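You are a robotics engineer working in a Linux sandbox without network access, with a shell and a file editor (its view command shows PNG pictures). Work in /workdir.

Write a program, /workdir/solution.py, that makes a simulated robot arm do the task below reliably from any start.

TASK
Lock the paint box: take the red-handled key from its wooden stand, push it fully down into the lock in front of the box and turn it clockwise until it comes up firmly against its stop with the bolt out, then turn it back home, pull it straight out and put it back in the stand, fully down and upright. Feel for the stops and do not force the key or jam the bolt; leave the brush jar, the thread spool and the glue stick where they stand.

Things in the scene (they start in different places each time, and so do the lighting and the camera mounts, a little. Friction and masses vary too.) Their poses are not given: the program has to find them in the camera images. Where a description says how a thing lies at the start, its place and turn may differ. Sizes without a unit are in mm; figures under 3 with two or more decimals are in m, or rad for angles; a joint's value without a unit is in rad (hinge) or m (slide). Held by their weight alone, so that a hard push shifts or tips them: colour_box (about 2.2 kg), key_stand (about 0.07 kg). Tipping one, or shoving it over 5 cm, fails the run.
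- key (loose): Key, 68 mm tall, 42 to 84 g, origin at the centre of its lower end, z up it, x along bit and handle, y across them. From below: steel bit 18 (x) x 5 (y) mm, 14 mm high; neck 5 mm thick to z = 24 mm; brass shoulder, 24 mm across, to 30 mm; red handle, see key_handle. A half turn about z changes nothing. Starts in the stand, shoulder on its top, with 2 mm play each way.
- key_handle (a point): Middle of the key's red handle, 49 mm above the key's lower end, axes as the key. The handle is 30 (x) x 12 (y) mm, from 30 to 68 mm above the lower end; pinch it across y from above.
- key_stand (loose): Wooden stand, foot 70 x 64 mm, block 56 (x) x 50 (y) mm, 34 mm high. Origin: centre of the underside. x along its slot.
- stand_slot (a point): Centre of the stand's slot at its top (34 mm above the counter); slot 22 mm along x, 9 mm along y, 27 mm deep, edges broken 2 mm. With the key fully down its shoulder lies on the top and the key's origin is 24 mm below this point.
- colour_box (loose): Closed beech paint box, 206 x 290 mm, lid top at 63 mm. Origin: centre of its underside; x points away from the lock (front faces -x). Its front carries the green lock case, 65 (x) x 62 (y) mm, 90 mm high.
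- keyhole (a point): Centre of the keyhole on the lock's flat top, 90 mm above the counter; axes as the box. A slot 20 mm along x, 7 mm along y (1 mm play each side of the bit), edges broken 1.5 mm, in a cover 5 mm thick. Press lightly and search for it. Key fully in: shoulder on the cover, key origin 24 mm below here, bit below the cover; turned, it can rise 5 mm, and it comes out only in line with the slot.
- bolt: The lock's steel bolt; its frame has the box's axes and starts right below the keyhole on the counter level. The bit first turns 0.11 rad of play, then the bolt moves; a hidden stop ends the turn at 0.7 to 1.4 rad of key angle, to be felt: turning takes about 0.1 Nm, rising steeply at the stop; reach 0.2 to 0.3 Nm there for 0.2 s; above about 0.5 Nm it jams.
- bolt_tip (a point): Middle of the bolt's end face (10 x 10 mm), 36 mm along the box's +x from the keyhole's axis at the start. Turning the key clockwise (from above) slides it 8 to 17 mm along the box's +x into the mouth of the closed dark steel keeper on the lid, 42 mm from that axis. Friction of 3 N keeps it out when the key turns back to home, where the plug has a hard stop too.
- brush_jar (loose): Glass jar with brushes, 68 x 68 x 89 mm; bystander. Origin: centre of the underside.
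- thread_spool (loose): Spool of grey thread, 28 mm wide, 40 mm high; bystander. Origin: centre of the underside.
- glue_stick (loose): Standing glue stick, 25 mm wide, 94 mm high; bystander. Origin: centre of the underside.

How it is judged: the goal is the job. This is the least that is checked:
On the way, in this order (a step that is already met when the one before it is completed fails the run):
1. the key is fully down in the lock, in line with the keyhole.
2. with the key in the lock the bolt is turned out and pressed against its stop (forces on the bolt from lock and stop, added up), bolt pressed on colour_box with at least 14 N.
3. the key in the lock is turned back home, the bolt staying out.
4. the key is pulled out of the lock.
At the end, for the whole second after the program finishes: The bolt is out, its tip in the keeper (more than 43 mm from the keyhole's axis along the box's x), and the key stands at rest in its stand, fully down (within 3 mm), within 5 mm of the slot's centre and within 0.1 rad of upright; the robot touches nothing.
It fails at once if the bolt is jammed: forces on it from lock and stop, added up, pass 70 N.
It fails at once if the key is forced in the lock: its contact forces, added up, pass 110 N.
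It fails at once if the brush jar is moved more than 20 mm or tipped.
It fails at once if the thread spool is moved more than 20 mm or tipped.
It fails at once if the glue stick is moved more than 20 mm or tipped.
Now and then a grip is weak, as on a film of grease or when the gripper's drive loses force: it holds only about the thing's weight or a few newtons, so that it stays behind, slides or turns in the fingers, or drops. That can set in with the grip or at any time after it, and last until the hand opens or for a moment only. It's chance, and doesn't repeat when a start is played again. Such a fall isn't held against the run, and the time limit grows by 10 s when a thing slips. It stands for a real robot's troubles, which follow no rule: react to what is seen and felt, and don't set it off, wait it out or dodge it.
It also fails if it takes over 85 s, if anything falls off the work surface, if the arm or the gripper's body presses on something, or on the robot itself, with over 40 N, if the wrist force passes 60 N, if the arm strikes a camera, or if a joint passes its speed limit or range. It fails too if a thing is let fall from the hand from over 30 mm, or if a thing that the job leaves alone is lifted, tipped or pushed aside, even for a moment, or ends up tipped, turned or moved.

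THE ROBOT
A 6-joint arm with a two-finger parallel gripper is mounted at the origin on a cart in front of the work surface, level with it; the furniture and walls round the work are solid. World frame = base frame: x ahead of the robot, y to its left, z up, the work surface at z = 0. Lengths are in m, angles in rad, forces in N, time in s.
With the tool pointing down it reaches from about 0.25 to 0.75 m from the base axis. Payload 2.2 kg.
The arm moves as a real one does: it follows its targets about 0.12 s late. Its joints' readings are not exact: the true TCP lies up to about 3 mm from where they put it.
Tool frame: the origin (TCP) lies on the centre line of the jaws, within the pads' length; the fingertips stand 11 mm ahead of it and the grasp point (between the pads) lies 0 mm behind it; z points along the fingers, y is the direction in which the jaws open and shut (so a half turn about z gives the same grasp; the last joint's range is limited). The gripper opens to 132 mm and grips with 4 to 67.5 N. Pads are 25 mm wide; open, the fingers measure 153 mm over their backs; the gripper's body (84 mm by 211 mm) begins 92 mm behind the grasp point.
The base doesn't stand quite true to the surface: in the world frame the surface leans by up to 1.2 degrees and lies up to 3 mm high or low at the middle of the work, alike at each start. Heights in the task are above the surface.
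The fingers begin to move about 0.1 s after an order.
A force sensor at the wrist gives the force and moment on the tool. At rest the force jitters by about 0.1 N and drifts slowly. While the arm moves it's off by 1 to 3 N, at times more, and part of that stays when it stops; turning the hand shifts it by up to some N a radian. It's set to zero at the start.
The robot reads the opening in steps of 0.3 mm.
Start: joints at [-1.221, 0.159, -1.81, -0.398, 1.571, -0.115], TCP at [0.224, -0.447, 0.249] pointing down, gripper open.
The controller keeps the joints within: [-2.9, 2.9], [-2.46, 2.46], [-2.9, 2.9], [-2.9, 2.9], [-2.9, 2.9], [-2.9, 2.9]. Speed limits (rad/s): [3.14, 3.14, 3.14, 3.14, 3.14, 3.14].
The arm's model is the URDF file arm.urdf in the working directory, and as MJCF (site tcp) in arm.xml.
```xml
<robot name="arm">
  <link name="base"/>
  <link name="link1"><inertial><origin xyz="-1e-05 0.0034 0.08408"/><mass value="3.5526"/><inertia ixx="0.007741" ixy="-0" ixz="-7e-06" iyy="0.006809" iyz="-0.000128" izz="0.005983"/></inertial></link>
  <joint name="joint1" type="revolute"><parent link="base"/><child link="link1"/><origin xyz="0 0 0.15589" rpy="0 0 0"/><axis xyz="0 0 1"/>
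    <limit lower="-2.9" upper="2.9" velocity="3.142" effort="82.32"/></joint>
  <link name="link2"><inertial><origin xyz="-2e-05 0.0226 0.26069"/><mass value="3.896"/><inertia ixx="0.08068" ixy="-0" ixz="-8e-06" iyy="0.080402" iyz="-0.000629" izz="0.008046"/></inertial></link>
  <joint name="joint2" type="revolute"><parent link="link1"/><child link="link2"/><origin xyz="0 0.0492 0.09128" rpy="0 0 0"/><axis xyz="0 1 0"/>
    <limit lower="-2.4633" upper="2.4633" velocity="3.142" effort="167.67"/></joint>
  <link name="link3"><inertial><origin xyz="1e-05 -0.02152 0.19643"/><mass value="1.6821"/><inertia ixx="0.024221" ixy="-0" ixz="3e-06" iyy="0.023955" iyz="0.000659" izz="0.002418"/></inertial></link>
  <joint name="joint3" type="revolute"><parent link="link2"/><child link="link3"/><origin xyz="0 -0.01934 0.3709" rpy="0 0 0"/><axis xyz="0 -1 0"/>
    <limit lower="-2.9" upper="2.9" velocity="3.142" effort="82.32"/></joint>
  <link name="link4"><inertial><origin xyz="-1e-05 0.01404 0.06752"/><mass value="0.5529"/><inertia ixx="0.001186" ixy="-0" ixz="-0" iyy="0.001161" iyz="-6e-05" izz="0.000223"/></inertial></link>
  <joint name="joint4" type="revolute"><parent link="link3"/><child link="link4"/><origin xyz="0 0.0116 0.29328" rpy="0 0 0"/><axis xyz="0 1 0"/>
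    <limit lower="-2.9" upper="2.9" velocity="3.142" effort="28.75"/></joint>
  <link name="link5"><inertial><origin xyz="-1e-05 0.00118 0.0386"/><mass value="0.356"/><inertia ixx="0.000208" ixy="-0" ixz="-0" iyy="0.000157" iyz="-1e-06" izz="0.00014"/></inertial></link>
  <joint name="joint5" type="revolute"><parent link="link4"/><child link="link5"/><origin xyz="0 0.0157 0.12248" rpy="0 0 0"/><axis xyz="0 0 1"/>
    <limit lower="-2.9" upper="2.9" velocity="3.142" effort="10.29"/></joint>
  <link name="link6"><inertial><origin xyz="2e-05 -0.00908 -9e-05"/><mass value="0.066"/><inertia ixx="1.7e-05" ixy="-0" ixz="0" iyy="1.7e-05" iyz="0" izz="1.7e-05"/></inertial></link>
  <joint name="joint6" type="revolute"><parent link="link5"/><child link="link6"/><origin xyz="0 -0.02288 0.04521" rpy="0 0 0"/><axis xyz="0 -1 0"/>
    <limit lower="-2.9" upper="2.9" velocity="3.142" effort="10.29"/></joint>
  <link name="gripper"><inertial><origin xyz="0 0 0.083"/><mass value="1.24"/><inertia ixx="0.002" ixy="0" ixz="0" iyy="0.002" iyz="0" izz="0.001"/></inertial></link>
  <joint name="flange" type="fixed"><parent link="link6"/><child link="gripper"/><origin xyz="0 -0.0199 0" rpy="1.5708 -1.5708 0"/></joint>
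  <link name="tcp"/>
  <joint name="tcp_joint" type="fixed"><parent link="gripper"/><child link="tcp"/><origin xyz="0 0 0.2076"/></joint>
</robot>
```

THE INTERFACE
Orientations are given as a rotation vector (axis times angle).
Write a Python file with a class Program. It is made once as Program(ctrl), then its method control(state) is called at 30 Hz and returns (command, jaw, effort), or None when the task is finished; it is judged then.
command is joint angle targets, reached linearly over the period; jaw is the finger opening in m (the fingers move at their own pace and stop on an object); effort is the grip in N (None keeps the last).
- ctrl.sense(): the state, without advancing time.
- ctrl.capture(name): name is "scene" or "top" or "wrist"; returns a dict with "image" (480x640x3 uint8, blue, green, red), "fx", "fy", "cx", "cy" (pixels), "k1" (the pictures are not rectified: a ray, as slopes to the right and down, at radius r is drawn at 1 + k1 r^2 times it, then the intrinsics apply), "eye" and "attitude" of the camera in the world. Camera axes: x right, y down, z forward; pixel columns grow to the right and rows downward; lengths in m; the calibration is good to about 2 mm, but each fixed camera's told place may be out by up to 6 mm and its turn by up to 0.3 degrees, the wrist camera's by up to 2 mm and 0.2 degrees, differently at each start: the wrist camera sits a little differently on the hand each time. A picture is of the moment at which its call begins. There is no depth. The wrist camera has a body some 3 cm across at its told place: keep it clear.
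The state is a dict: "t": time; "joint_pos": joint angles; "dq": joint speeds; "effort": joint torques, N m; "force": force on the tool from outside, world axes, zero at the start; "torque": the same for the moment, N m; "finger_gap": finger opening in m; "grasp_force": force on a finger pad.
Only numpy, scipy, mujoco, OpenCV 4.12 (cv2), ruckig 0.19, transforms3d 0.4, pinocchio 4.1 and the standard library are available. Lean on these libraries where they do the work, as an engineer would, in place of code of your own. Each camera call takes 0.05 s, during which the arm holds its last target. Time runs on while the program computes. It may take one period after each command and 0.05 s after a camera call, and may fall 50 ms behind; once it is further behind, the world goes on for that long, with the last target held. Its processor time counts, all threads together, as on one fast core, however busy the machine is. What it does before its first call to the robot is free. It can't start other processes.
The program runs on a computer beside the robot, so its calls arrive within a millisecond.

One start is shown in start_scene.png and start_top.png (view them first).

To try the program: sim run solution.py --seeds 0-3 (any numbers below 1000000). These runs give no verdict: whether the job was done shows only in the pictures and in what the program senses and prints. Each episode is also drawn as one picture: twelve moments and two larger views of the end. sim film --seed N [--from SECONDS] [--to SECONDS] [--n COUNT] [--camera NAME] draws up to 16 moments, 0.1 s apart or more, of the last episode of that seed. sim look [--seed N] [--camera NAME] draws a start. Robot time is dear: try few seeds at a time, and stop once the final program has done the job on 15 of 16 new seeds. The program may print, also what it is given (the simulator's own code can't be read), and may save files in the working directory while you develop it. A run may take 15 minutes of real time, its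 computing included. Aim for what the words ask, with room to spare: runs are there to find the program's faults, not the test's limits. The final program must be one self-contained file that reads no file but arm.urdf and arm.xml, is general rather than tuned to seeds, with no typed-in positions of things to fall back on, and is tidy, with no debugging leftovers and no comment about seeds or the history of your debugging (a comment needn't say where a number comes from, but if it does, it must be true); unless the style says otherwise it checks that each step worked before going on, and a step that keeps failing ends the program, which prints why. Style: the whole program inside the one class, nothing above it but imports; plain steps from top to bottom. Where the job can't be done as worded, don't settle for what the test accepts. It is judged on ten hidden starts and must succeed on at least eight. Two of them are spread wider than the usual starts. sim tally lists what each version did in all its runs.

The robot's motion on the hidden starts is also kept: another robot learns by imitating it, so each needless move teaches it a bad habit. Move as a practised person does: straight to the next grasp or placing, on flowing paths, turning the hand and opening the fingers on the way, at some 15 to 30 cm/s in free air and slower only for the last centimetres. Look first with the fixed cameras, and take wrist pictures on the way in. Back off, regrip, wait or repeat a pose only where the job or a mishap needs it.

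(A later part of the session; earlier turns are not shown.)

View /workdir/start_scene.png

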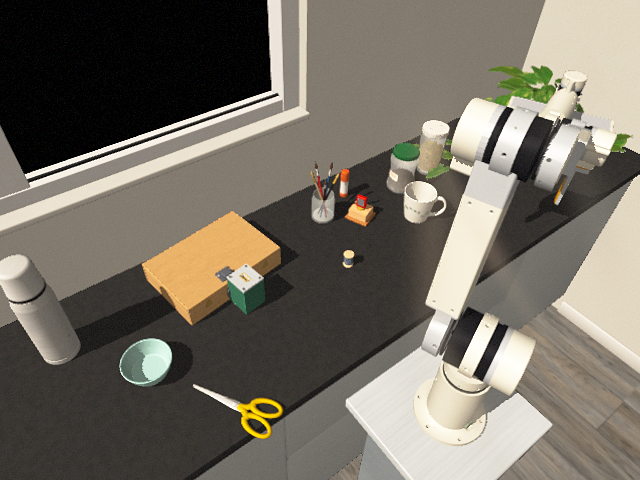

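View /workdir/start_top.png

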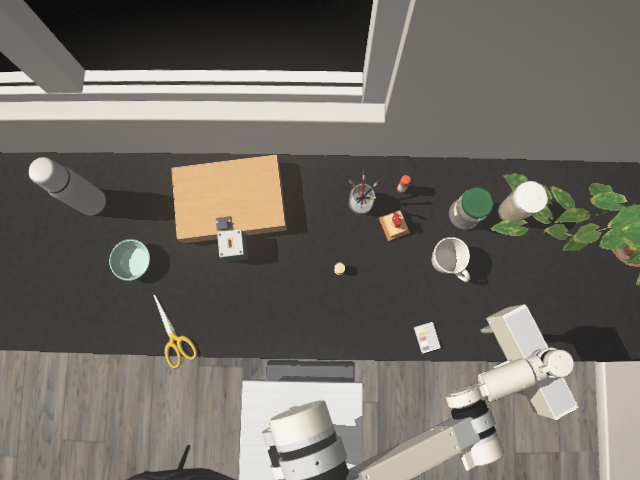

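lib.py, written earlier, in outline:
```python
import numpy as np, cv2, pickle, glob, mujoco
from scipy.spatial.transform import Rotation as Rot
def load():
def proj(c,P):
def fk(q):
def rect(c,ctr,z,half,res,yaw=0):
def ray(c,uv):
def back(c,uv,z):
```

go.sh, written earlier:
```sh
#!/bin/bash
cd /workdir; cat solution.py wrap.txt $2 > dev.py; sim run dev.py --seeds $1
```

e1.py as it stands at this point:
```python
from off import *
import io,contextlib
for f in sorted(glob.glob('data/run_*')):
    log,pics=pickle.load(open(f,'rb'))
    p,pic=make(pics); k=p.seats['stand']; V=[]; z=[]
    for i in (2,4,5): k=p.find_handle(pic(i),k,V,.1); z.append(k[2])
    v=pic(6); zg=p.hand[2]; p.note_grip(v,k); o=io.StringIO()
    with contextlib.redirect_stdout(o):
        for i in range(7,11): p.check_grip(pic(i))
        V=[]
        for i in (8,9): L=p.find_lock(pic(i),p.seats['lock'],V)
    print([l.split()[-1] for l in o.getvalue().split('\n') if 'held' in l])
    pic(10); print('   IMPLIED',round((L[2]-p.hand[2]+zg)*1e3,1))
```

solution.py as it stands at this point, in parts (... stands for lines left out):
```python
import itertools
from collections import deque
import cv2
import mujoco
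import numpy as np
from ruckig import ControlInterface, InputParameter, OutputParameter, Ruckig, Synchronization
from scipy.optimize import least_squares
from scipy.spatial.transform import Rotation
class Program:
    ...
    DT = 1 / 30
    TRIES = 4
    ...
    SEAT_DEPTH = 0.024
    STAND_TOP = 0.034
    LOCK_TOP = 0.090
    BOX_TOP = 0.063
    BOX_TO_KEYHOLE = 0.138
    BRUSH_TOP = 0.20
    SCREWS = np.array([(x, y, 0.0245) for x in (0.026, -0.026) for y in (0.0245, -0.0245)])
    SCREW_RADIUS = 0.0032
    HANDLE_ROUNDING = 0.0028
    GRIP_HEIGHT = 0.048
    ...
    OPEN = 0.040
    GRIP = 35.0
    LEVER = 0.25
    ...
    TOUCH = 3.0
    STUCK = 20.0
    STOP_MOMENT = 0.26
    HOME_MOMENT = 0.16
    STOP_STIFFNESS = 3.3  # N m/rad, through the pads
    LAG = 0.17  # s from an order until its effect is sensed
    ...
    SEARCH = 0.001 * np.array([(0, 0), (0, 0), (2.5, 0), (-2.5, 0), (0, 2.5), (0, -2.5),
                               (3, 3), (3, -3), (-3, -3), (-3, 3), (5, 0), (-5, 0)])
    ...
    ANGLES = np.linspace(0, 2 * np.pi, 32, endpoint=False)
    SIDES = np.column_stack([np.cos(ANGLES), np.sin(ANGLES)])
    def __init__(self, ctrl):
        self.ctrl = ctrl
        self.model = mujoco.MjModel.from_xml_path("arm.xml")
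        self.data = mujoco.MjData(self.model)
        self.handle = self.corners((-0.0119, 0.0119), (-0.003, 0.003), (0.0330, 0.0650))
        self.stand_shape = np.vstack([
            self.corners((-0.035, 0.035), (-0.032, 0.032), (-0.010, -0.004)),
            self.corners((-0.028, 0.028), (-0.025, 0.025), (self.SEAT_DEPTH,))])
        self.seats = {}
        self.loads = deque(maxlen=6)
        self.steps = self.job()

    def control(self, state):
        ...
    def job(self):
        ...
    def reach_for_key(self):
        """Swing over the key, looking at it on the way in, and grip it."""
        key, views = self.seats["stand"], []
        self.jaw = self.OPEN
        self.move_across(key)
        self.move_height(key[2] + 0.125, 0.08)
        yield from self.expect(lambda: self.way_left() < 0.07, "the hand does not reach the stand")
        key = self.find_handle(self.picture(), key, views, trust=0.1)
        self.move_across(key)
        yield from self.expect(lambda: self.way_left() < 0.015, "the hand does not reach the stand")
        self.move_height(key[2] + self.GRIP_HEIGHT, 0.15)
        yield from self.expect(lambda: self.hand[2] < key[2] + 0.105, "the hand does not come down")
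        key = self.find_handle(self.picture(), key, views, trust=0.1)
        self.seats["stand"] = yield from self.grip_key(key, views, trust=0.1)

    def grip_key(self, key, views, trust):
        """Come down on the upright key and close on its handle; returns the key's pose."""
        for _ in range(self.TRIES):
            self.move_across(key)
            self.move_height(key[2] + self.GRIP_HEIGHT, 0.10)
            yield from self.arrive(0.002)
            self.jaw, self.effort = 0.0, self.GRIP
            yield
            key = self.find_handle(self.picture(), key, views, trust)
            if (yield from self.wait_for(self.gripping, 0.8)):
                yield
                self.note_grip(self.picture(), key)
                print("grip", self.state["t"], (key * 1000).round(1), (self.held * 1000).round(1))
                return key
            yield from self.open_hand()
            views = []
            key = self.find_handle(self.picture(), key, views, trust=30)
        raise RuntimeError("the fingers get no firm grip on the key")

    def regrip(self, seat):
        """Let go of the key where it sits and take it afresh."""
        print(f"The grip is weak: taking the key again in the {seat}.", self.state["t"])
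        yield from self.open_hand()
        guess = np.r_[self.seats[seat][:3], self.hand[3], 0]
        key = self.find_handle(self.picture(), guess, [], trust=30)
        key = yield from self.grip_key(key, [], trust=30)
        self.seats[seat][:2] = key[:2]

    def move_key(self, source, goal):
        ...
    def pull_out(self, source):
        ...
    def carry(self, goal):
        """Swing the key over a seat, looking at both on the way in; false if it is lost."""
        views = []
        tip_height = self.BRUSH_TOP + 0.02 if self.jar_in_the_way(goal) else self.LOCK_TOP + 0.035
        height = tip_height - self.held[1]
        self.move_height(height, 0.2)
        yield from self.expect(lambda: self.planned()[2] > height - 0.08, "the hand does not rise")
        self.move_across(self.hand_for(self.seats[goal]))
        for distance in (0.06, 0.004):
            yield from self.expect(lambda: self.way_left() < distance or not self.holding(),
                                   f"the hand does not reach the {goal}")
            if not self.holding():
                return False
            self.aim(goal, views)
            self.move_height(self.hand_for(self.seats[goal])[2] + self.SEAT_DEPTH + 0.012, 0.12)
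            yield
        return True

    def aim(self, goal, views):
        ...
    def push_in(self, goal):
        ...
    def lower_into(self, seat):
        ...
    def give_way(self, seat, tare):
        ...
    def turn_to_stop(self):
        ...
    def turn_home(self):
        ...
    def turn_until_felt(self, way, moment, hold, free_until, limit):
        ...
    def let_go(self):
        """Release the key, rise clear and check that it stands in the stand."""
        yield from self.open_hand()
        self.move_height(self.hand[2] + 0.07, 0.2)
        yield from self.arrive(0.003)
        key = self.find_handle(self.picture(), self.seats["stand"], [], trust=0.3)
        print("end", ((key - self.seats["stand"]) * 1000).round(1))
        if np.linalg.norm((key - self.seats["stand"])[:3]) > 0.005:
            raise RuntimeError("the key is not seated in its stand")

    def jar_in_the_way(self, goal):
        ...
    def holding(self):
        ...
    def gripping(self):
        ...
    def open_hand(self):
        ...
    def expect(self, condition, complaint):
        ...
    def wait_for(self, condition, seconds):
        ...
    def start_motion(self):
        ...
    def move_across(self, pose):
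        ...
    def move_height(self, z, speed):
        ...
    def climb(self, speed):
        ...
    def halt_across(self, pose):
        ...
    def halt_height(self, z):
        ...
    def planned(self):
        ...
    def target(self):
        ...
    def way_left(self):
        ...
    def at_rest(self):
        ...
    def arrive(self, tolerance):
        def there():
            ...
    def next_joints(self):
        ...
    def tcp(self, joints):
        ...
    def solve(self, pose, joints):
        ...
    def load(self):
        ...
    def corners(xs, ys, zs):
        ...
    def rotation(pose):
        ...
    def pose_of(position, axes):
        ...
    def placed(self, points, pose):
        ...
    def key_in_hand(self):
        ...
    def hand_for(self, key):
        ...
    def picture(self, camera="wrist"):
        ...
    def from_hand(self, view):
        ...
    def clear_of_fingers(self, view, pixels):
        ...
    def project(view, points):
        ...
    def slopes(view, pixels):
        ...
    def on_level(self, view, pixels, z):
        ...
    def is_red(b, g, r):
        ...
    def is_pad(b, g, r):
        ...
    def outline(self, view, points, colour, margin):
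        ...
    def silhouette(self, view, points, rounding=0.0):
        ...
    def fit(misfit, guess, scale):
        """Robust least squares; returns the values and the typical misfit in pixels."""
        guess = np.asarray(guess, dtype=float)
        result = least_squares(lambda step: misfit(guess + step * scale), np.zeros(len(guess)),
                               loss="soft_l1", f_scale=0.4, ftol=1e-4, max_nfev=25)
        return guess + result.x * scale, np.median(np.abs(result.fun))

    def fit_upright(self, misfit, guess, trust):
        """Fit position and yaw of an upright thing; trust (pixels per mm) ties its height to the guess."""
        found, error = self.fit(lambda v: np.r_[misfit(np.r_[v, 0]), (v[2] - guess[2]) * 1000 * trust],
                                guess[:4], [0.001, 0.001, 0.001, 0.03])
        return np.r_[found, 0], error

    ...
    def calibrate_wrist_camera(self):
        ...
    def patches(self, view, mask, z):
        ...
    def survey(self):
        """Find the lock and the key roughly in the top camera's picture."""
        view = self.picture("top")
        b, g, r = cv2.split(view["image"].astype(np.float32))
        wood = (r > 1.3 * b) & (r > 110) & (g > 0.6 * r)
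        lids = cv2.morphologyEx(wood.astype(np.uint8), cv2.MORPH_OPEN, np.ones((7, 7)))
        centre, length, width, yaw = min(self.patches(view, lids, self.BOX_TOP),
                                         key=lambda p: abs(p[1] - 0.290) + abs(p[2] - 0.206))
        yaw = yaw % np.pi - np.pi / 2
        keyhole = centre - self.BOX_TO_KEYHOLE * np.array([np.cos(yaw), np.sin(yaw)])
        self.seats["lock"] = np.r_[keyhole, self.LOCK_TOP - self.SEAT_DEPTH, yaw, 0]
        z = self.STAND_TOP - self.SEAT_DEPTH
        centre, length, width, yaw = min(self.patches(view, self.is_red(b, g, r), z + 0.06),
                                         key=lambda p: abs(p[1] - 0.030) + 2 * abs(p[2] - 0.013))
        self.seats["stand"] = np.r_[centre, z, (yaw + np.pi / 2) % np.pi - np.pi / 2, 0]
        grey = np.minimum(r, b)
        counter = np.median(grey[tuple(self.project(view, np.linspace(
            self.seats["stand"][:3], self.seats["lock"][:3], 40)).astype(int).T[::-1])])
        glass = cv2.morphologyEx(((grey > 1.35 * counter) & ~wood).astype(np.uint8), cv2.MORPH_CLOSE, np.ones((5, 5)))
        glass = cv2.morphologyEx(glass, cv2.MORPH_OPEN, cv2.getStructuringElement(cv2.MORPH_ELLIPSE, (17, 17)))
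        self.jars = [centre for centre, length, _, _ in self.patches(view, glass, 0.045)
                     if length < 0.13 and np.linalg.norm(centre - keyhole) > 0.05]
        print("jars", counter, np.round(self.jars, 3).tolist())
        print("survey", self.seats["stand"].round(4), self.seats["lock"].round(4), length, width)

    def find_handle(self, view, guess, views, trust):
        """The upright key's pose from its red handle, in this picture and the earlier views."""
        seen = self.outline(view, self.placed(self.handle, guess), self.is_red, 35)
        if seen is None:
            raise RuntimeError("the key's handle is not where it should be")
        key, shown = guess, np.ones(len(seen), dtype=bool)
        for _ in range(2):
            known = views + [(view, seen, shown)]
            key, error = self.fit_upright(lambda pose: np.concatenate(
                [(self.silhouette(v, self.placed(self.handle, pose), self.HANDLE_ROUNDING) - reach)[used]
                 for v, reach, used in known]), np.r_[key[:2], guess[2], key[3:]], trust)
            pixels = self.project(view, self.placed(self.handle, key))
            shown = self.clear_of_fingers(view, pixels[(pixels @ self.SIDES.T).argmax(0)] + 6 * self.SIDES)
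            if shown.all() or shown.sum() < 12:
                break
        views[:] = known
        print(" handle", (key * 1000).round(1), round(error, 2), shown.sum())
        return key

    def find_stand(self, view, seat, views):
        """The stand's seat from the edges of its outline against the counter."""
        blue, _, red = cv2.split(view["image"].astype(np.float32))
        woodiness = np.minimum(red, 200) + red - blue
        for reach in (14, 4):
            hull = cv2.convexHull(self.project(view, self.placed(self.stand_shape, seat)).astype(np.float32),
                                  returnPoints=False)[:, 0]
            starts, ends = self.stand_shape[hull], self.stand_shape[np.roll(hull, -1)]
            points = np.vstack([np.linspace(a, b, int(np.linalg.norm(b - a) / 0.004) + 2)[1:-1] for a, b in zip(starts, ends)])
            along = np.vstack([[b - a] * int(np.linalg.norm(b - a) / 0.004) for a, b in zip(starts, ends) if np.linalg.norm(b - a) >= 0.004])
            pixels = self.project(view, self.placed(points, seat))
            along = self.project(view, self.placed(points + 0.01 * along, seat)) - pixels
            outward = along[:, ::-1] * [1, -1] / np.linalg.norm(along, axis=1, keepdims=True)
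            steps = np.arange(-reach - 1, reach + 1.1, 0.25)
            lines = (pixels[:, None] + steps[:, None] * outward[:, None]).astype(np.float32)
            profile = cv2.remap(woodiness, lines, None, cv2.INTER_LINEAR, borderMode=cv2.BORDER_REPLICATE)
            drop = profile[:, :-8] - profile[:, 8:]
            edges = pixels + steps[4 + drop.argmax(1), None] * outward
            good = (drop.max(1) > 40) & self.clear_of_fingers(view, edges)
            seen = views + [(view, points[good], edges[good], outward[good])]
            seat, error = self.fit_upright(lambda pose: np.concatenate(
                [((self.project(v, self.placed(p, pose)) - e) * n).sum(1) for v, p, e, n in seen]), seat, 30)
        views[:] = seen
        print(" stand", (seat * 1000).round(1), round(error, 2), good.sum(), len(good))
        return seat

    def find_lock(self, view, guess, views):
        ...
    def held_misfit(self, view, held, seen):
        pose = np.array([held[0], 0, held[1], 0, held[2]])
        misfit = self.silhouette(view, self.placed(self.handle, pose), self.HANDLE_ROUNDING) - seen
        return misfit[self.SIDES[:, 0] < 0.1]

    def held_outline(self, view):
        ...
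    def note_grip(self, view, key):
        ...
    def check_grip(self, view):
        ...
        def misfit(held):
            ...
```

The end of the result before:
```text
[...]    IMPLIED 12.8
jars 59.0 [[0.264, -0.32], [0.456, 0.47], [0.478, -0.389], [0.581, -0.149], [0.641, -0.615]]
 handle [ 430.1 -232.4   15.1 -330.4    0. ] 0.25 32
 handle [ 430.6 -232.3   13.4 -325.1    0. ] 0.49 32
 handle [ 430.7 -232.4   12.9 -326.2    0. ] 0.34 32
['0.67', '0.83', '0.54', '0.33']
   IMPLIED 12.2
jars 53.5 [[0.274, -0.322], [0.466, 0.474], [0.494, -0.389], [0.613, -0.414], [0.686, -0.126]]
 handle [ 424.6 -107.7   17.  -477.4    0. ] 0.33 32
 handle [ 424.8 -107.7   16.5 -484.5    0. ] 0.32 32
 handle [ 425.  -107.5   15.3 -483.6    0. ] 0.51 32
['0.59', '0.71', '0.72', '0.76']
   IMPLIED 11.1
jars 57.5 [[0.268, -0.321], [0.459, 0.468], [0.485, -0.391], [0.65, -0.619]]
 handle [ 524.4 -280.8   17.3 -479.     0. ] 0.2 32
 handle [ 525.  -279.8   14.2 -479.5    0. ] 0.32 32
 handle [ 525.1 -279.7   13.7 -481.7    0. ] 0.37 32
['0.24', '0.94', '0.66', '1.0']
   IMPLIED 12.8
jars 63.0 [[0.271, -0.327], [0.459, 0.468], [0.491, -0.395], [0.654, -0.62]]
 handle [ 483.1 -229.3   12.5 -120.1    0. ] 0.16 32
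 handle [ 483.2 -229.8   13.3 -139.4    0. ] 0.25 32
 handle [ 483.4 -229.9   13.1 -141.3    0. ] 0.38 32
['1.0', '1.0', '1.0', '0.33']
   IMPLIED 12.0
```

```bash
cd /workdir; cat > ed.py <<'E'
s=open('solution.py').read()
def rep(a,b):
    global s
    assert s.count(a)>=1,a
    s=s.replace(a,b)
def between(a,b,new):
    global s
    i=s.index(a); j=s.index(b,i) if b else len(s); s=s[:i]+new+s[j:]
def save(): open('solution.py','w').write(s)
E
python - <<'E'
from ed import *
between("    def find_handle","    def find_stand",'''    def find_handle(self, view, guess, trust):
        """The upright key's pose from the outline of its red handle."""
        seen = self.outline(view, self.placed(self.handle, guess), self.is_red, 35)
        if seen is None:
            raise RuntimeError("the key's handle is not where it should be")
        shown = np.ones(len(seen), dtype=bool)
        for _ in range(2):
            key, error = self.fit_upright(lambda pose: self.handle_misfit(view, pose, seen)[shown], guess, trust)
            pixels = self.project(view, self.placed(self.handle, key))
            shown = self.clear_of_fingers(view, pixels[(pixels @ self.SIDES.T).argmax(0)] + 6 * self.SIDES)
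            if shown.all() or shown.sum() < 12:
                break
        print(" handle", (key * 1000).round(1), round(error, 2), shown.sum())
        return key

    def handle_misfit(self, view, key, seen):
        return self.silhouette(view, self.placed(self.handle, key), self.HANDLE_ROUNDING) - seen

''')
rep('''        misfit = self.silhouette(view, self.placed(self.handle, pose), self.HANDLE_ROUNDING) - seen
        return misfit[''','''        return self.handle_misfit(view, pose, seen)[''')
rep('key, views = self.seats["stand"], []','key = self.seats["stand"]')
rep("key, views, trust=0.1)\n        self.move_across(key)","key, trust=1.0)\n        self.move_across(key)")
rep("key, views, trust","key, trust"); rep("            views = []\n            key =","            key =")
rep("guess, [], trust","guess, trust"); rep("key, [], trust","key, trust"); rep('self.seats["stand"], [], trust','self.seats["stand"], trust')
rep("(-0.0119, 0.0119), (-0.003, 0.003), (0.0330, 0.0650)","(-0.0122, 0.0122), (-0.0032, 0.0032), (0.0328, 0.0652)")
save()
E
sed -i 's/k=p.find_handle(pic(i),k,V,.1)/k=p.find_handle(pic(i),k,1 if i==2 else .1)/' e1.py; python e1.py | grep -v -e eye -e survey -e jars
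python - <<'E'
from lib import *
T=[]
for f in sorted(glob.glob('data/run_*'))[2:]:
    log,pics=pickle.load(open(f,'rb')); im=pics[1]['image'][130:260,300:460]
    g=np.minimum(im[...,0],im[...,2]); mk=((g>1.35*58)*255).astype(np.uint8)
    T.append(cv2.resize(np.vstack([im,cv2.cvtColor(mk,cv2.COLOR_GRAY2BGR)]),None,fx=2,fy=2))
cv2.imwrite('pics/a.png',np.hstack(T))
E
```

View /workdir/pics/a.png

```text
 handle [ 585.5 -227.8    8.5  -74.8    0. ] 0.24 32
 handle [ 583.7 -229.3    9.   -84.8    0. ] 0.11 32
 handle [ 584.5 -229.6   11.2  -90.     0. ] 0.14 32
['0.67', '0.84', '0.47', '0.49']
   IMPLIED 13.1
 handle [ 485.8 -263.4    9.7  201.6    0. ] 0.22 32
 handle [ 485.1 -265.2   10.9  187.5    0. ] 0.09 32
 handle [ 485.5 -265.4   11.7  188.3    0. ] 0.1 32
['0.09', '0.47', '0.37', '0.33']
   IMPLIED 13.5
 handle [ 585.5 -228.     8.8  -79.9    0. ] 0.25 32
 handle [ 583.4 -229.3    8.4  -86.9    0. ] 0.08 32
 handle [ 584.5 -229.6   11.1  -90.4    0. ] 0.14 32
['0.67', '0.93', '0.74', '0.44']
   IMPLIED 13.2
 handle [ 505.2 -260.3    9.2 -330.3    0. ] 0.18 32
 handle [ 504.3 -262.    10.9 -341.2    0. ] 0.11 32
 handle [ 504.8 -262.3   12.1 -341.4    0. ] 0.13 32
['0.33', '0.62', '0.33', '0.39']
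   IMPLIED 12.8
 handle [ 430.5 -230.1    9.8 -331.4    0. ] 0.21 32
 handle [ 429.1 -231.4    7.5 -330.4    0. ] 0.13 32
 handle [ 429.8 -231.8   10.  -330.9    0. ] 0.12 32
['0.67', '0.83', '0.54', '0.33']
   IMPLIED 12.2
 handle [ 424.4 -104.    10.2 -480.8    0. ] 0.3 32
 handle [ 423.  -106.     8.4 -484.2    0. ] 0.12 32
 handle [ 423.6 -106.3   10.4 -491.6    0. ] 0.2 32
['0.59', '0.71', '0.72', '0.76']
   IMPLIED 11.1
 handle [ 525.4 -278.    10.2 -481.     0. ] 0.21 32
 handle [ 524.3 -279.2   10.7 -483.5    0. ] 0.12 32
 handle [ 524.8 -279.5   12.  -489.3    0. ] 0.31 32
['0.24', '0.94', '0.66', '1.0']
   IMPLIED 12.8
 handle [ 483.3 -227.5    8.  -124.     0. ] 0.19 32
 handle [ 482.2 -229.5    9.7 -150.1    0. ] 0.12 32
 handle [ 482.7 -229.7   10.8 -147.3    0. ] 0.13 32
['1.0', '1.0', '1.0', '0.33']
   IMPLIED 12.0
```

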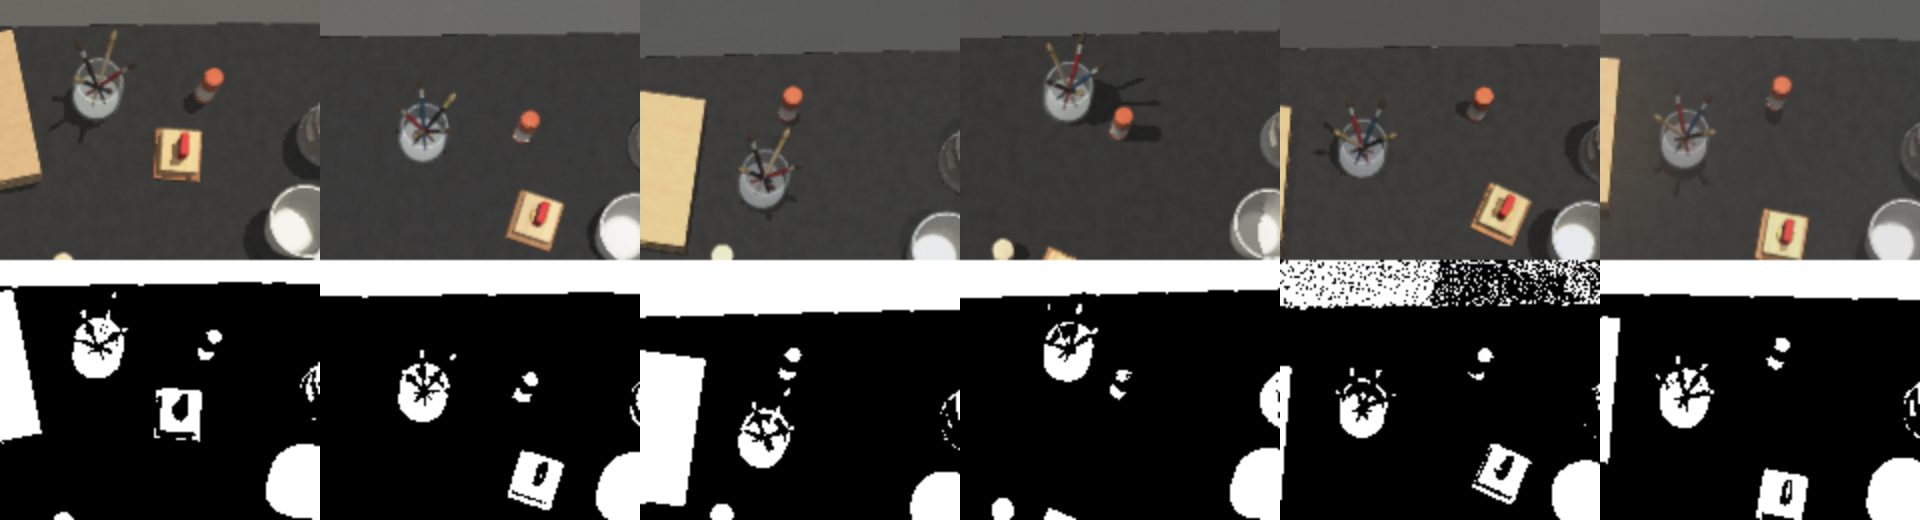

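```bash
cd /workdir; python - <<'E'
from ed import *
rep("(-0.0122, 0.0122), (-0.0032, 0.0032), (0.0328, 0.0652)","(-0.01205, 0.01205), (-0.0031, 0.0031), (0.03295, 0.06505)")
rep("cv2.MORPH_CLOSE, np.ones((5, 5)))","cv2.MORPH_CLOSE, np.ones((9, 9)))")
rep("(grey > 1.35 * counter)","(grey > 1.3 * counter)")
save()
E
python e1.py | grep -v -e eye -e survey | grep -B2 -e IMPL -e jars | grep -v -e '^\[' -e '^--'; mkdir -p old; mv data/run_* old/; ./go.sh 7-14 | grep -v -e ' handle' -e ' eye' -e survey -e screw -e ' stand \[' -e drawn
```

```text
jars 57.0 [[0.267, -0.315], [0.456, 0.476], [0.483, -0.384], [0.597, -0.422], [0.668, -0.113]]
 handle [ 585.4 -229.9   13.3  -89.5    0. ] 0.15 32
   IMPLIED 13.1
jars 58.0 [[0.273, -0.322], [0.465, 0.47], [0.49, -0.392], [0.598, -0.424]]
 handle [ 486.5 -265.4   13.9  188.9    0. ] 0.07 32
   IMPLIED 13.5
jars 57.0 [[0.267, -0.315], [0.456, 0.476], [0.483, -0.384], [0.597, -0.422], [0.668, -0.113]]
 handle [ 585.4 -229.9   13.2  -89.8    0. ] 0.12 32
   IMPLIED 13.2
jars 58.0 [[0.271, -0.329], [0.46, 0.466], [0.488, -0.398], [0.597, -0.431], [0.626, -0.114]]
 handle [ 505.5 -262.8   14.2 -340.8    0. ] 0.12 32
   IMPLIED 12.8
jars 59.0 [[0.264, -0.32], [0.456, 0.47], [0.48, -0.39], [0.581, -0.149], [0.591, -0.425]]
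 handle [ 430.6 -232.3   12.2 -330.3    0. ] 0.12 32
   IMPLIED 12.2
jars 53.5 [[0.274, -0.322], [0.466, 0.474], [0.493, -0.39], [0.602, -0.424], [0.601, -0.89], [0.687, -0.126]]
 handle [ 424.4 -106.9   12.5 -490.9    0. ] 0.19 32
   IMPLIED 11.1
jars 57.5 [[0.268, -0.321], [0.459, 0.468], [0.483, -0.391], [0.607, 0.585], [0.615, -0.09], [0.623, -0.457], [0.647, -0.613]]
 handle [ 525.5 -280.1   14.1 -488.6    0. ] 0.26 32
   IMPLIED 12.8
jars 63.0 [[0.271, -0.327], [0.459, 0.468], [0.489, -0.396], [0.616, -0.42], [0.617, -0.095]]
 handle [ 483.6 -230.1   12.9 -146.8    0. ] 0.12 32
   IMPLIED 12.0
seed 7: ran (19.32 s)
  peaks (forces smoothed over 0.04 s; joint_speed as a share of its limit): {'wrist_N': 5.38, 'joint_speed': 0.3}
  printed:
    jars 57.5 [[0.274, -0.323], [0.461, 0.471], [0.491, -0.394], [0.57, -0.573], [0.598, -0.432], [0.656, -0.124], [0.652, -0.61]]
    grip 2.75 [ 476.  -183.8   12.8  297.9    0. ] [ -0.1 -47.8   1. ]
     held 3.43 0.34
     held 5.08 0.48
     held 5.47 0.34
     held 7.55 0.37
    seated 7.55 [ 0.7   0.17  1.08  0.01 -2.02]
    Bolt on its stop at 0.88 rad. 9.8
    home 11.6 -0.15869932087647268
     held 12.63 0.38
     held 14.28 0.46
     held 14.67 0.75
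     held 16.95 0.33
    seated 16.95 [ 0.38 -0.22 -0.02 -0.12 -1.  ]
    end [-0.7  0.2 -0.1 -5.6  0. ]
    The box is locked and the key is back in its stand.
    LOG data/run_9871069801.pkl
seed 8: ran (19.82 s)
  peaks (forces smoothed over 0.04 s; joint_speed as a share of its limit): {'wrist_N': 4.56, 'joint_speed': 0.31}
  printed:
    jars 56.0 [[0.268, -0.325], [0.459, 0.469], [0.487, -0.397], [0.624, -0.17]]
    grip 2.65 [ 419.8 -268.2   13.1 -159.3    0. ] [  0.4 -47.2   0.6]
     held 3.33 0.2
     held 5.25 0.47
     held 5.63 0.47
     held 7.78 0.67
    seated 7.7833 [ 0.52  0.17  0.27  0.01 -1.65]
    Bolt on its stop at 0.86 rad. 10.0667
    home 11.8333 -0.1590221714166771
     held 12.87 0.28
     held 14.78 0.74
     held 15.17 0.56
     held 17.45 0.33
    seated 17.45 [ 0.35 -0.32 -0.02 -0.03 -1.21]
    end [ -0.9   0.4  -0.1 -11.5   0. ]
    The box is locked and the key is back in its stand.
    LOG data/run_9881639866.pkl
seed 9: stopped at 2.20 s: the force at the wrist passed 60 N (2.2 s)
  peaks (forces smoothed over 0.04 s; joint_speed as a share of its limit): {'wrist_N': 62.89, 'joint_speed': 0.31}
  printed:
    jars 56.0 [[0.276, -0.32], [0.468, 0.471], [0.495, -0.39], [0.565, 0.875], [0.631, -0.454], [0.642, -0.17]]
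seed 10: ran (23.25 s)
  peaks (forces smoothed over 0.04 s; joint_speed as a share of its limit): {'wrist_N': 6.5, 'joint_speed': 0.34}
  printed:
    jars 63.0 [[0.27, -0.319], [0.461, 0.473], [0.486, -0.389], [0.673, -0.278]]
    grip 2.8167 [ 428.6 -174.7   12.8  323.1    0. ] [  0.4 -48.1   1.1]
     held 3.5 0.24
     held 4.55 0.71
     held 4.93 0.44
     held 6.82 1.02
    seated 6.8167 [ 0.68 -0.09  0.66 -0.26 -1.95]
    Bolt on its stop at 1.16 rad. 9.8667
    home 12.0 -0.16269585693317512
     held 13.07 2.05
     SLIP [  0.4 -47.5 -10.6] 0.11
     held 13.45 0.38
     held 15.53 6.08
     SLIP [  0.9 -43.6 -24.5] 0.09
    seated 15.5333 [  0.62  -0.06   0.38   0.02 -14.28]
    The grip is weak: taking the key again in the lock. 15.5333
    grip 16.3833 [ 459.4   54.5   66.3 -150.6    0. ] [ -0.6 -48.5   1.5]
     held 17.07 0.65
     held 18.08 0.56
     held 18.5 0.74
     held 20.88 0.37
    seated 20.8833 [ 0.4  -0.22 -0.4  -0.07 -0.97]
    end [ -0.6   0.4  -0.4 -11.4   0. ]
    The box is locked and the key is back in its stand.
    LOG data/run_9877304031.pkl
seed 11: ran (19.72 s)
  peaks (forces smoothed over 0.04 s; joint_speed as a share of its limit): {'wrist_N': 5.88, 'joint_speed': 0.31}
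  printed:
    jars 55.0 [[0.262, -0.324], [0.451, 0.469], [0.48, -0.392], [0.591, -0.427], [0.676, -0.166]]
    grip 2.7167 [ 452.6 -230.6   12.5 -378.7    0. ] [  0.2 -46.5   0.9]
     held 3.4 0.67
     held 4.72 0.99
     held 5.13 0.67
     held 7.42 0.28
    seated 7.4167 [ 0.64 -0.21 -0.96 -0.17 -1.95]
    Bolt on its stop at 1.05 rad. 10.3
    home 12.3 -0.16054390315947775
     held 13.37 0.67
     held 14.68 1.0
     held 15.1 0.84
     held 17.35 0.25
    seated 17.35 [ 0.29 -0.4  -0.03 -0.42 -1.36]
    end [-0.9  0.5 -0.1 -6.   0. ]
    The box is locked and the key is back in its stand.
    LOG data/run_9882964321.pkl
seed 12: ran (19.32 s)
  peaks (forces smoothed over 0.04 s; joint_speed as a share of its limit): {'wrist_N': 8.19, 'joint_speed': 0.31}
  printed:
    jars 56.0 [[0.27, -0.318], [0.487, -0.388], [0.463, 0.474], [0.623, -0.452], [0.651, -0.143]]
    grip 2.8167 [ 409.4 -183.1   12.1 -387.9    0. ] [  0.2 -47.3   1.5]
     held 3.5 0.67
     held 5.02 0.66
     held 5.33 0.66
     held 7.38 0.48
    seated 7.3833 [ 0.65 -0.02  0.95  0.06 -1.89]
    Bolt on its stop at 0.89 rad. 9.7333
    home 11.6667 -0.16045421010321068
     held 12.7 0.67
     held 14.18 0.67
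     held 14.6 0.84
     held 16.95 0.32
    seated 16.95 [ 0.44 -0.27 -0.01 -0.03 -1.58]
    end [-0.5  0.4 -0.8 -3.9  0. ]
    The box is locked and the key is back in its stand.
    LOG data/run_9891712377.pkl
seed 13: ran (19.92 s)
  peaks (forces smoothed over 0.04 s; joint_speed as a share of its limit): {'wrist_N': 6.85, 'joint_speed': 0.3}
  printed:
    jars 62.5 [[0.275, -0.321], [0.465, 0.473], [0.492, -0.39], [0.59, -0.434], [0.65, -0.144]]
    grip 3.05 [ 467.5 -121.9   12.8 -481.9    0. ] [ -0.3 -48.3   1.3]
     held 3.73 0.67
     held 4.82 0.98
     held 5.17 0.67
     held 6.88 0.46
    seated 6.8833 [ 0.91  0.03  1.94  0.16 -2.57]
    Bolt on its stop at 1.30 rad. 10.2667
    home 12.7333 -0.1618427256146243
     held 13.8 0.67
     held 14.88 0.98
     held 15.27 0.99
     held 17.55 0.06
    seated 17.55 [ 0.47 -0.2  -0.   -0.14 -1.55]
    end [-0.4  0.  -0.4 -6.5  0. ]
    The box is locked and the key is back in its stand.
    LOG data/run_9898936280.pkl
seed 14: stopped at 3.18 s: the force at the wrist passed 60 N (3.18 s)
  peaks (forces smoothed over 0.04 s; joint_speed as a share of its limit): {'wrist_N': 61.79, 'joint_speed': 0.21}
  printed:
    jars 56.0 [[0.269, -0.318], [0.456, 0.476], [0.487, -0.385], [0.592, -0.428], [0.68, -0.245]]
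8 run
```

View /workdir/pics/film_27_9.png

```bash
cd /workdir; ls pics; sim look --seed 9 --camera top; sim look --seed 14 --camera top
```

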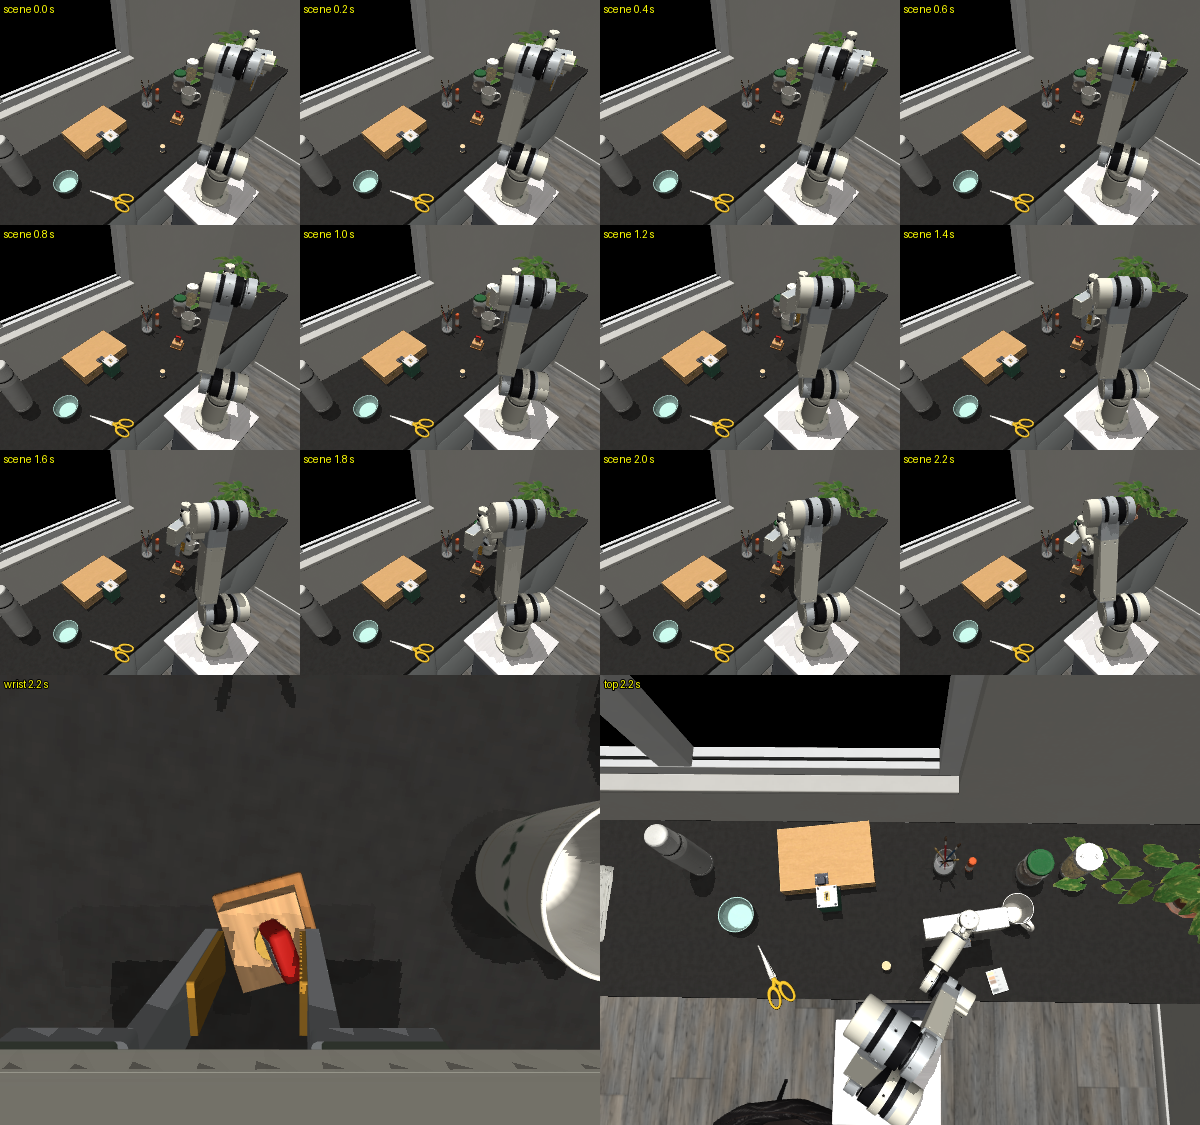

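```text
a.png
b.png
film_11_0.png
film_11_3.png
film_11_5.png
film_13_0.png
film_13_1.png
film_19_1.png
film_19_2.png
film_19_3.png
film_19_4.png
film_19_5.png
film_19_6.png
film_27_10.png
film_27_11.png
film_27_12.png
film_27_13.png
film_27_14.png
film_27_7.png
film_27_8.png
film_27_9.png
look_1.png
look_2.png
p0.png
p1.png
p2.png
picture: /workdir/pics/look_3.png
picture: /workdir/pics/look_4.png
```

View /workdir/pics/film_27_14.png

```bash
cd /workdir; cat > early.txt <<'E'
_B2 = Program
class Program(_B2):
    def control(s, st):
        if len(s._pics) >= 4: s._save(); return None
        return _B2.control(s, st)
E
./go.sh 9,14 early.txt
```

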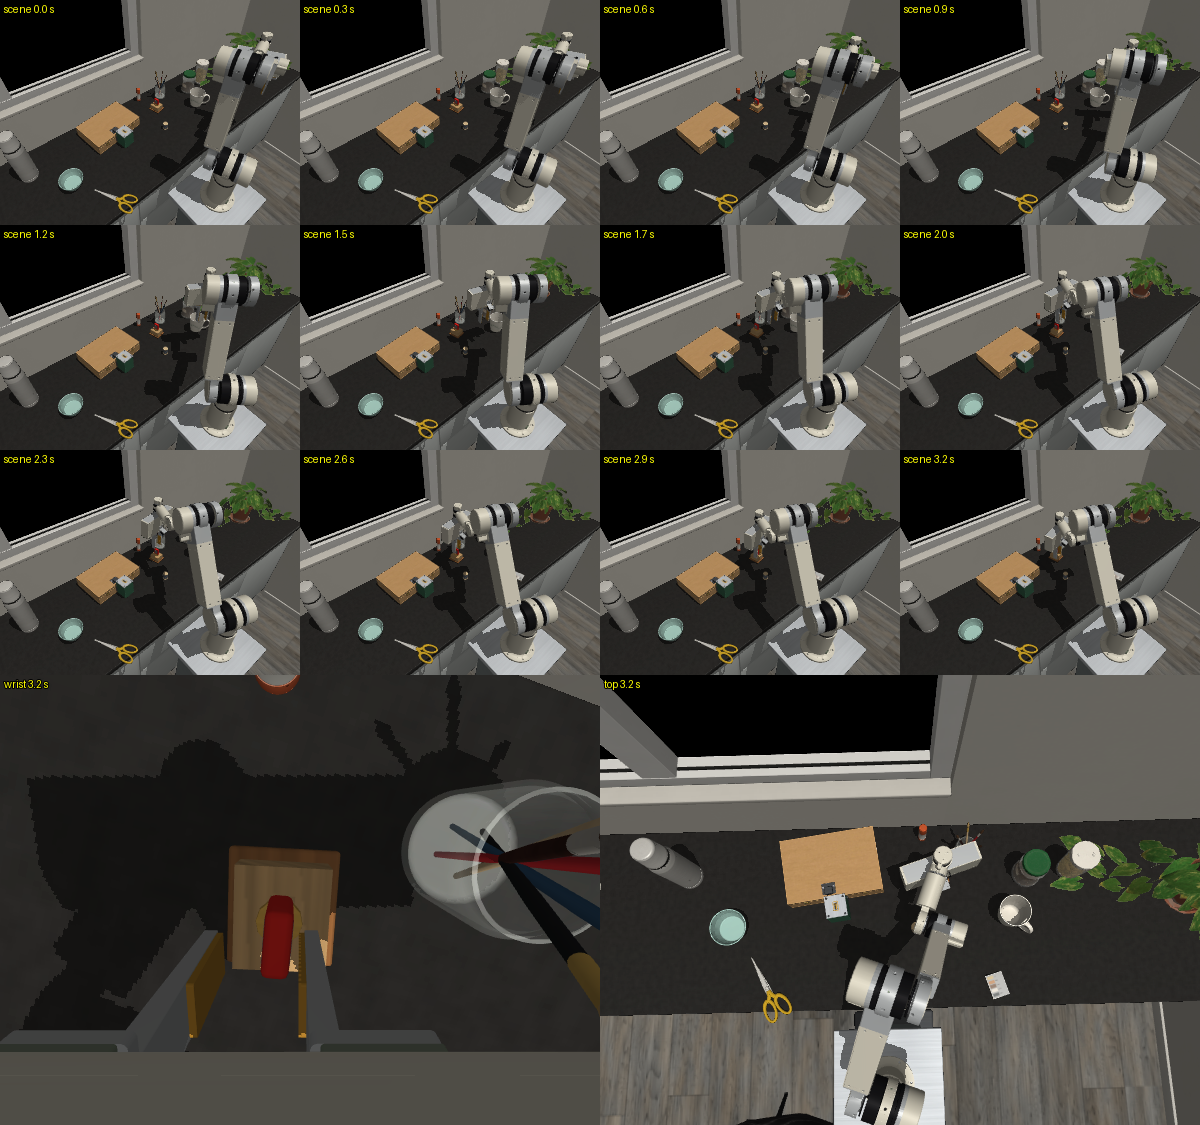

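```text
seed 9: stopped at 2.20 s: the force at the wrist passed 60 N (2.2 s)
  peaks (forces smoothed over 0.04 s; joint_speed as a share of its limit): {'wrist_N': 62.89, 'joint_speed': 0.31}
  printed:
    eye [ 0.66007542  0.72892072 -0.36181683] 0.2217257552336349
    jars 56.0 [[0.276, -0.32], [0.468, 0.471], [0.495, -0.39], [0.565, 0.875], [0.631, -0.454], [0.642, -0.17]]
    survey [ 0.4144 -0.2071  0.01    0.3492  0.    ] [0.5147 0.1881 0.066  0.1092 0.    ] 0.028131941333413124 0.013925611041486263
     handle [ 403.8 -193.7  -20.1  161.     0. ] 1.72 32
seed 14: ran (3.73 s)
  peaks (forces smoothed over 0.04 s; joint_speed as a share of its limit): {'wrist_N': 2.19, 'joint_speed': 0.21}
  printed:
    eye [ 1.57235986  0.29531189 -0.08616095] 0.2914174539760488
    jars 56.0 [[0.269, -0.318], [0.456, 0.476], [0.487, -0.385], [0.592, -0.428], [0.68, -0.245]]
    survey [ 0.6015 -0.1513  0.01    0.1765  0.    ] [0.5001 0.1473 0.066  0.1497 0.    ] 0.03343116492033005 0.013217990286648273
     handle [ 601.2 -157.4   10.6  188.4    0. ] 0.21 32
     handle [ 577.6 -156.9  -39.9  308.3    0. ] 1.02 32
    LOG data/run_9944307167.pkl
seed 9 drawn, picture: /workdir/pics/film_29_9.png
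seed 14 drawn, picture: /workdir/pics/film_29_14.png
2 run
```

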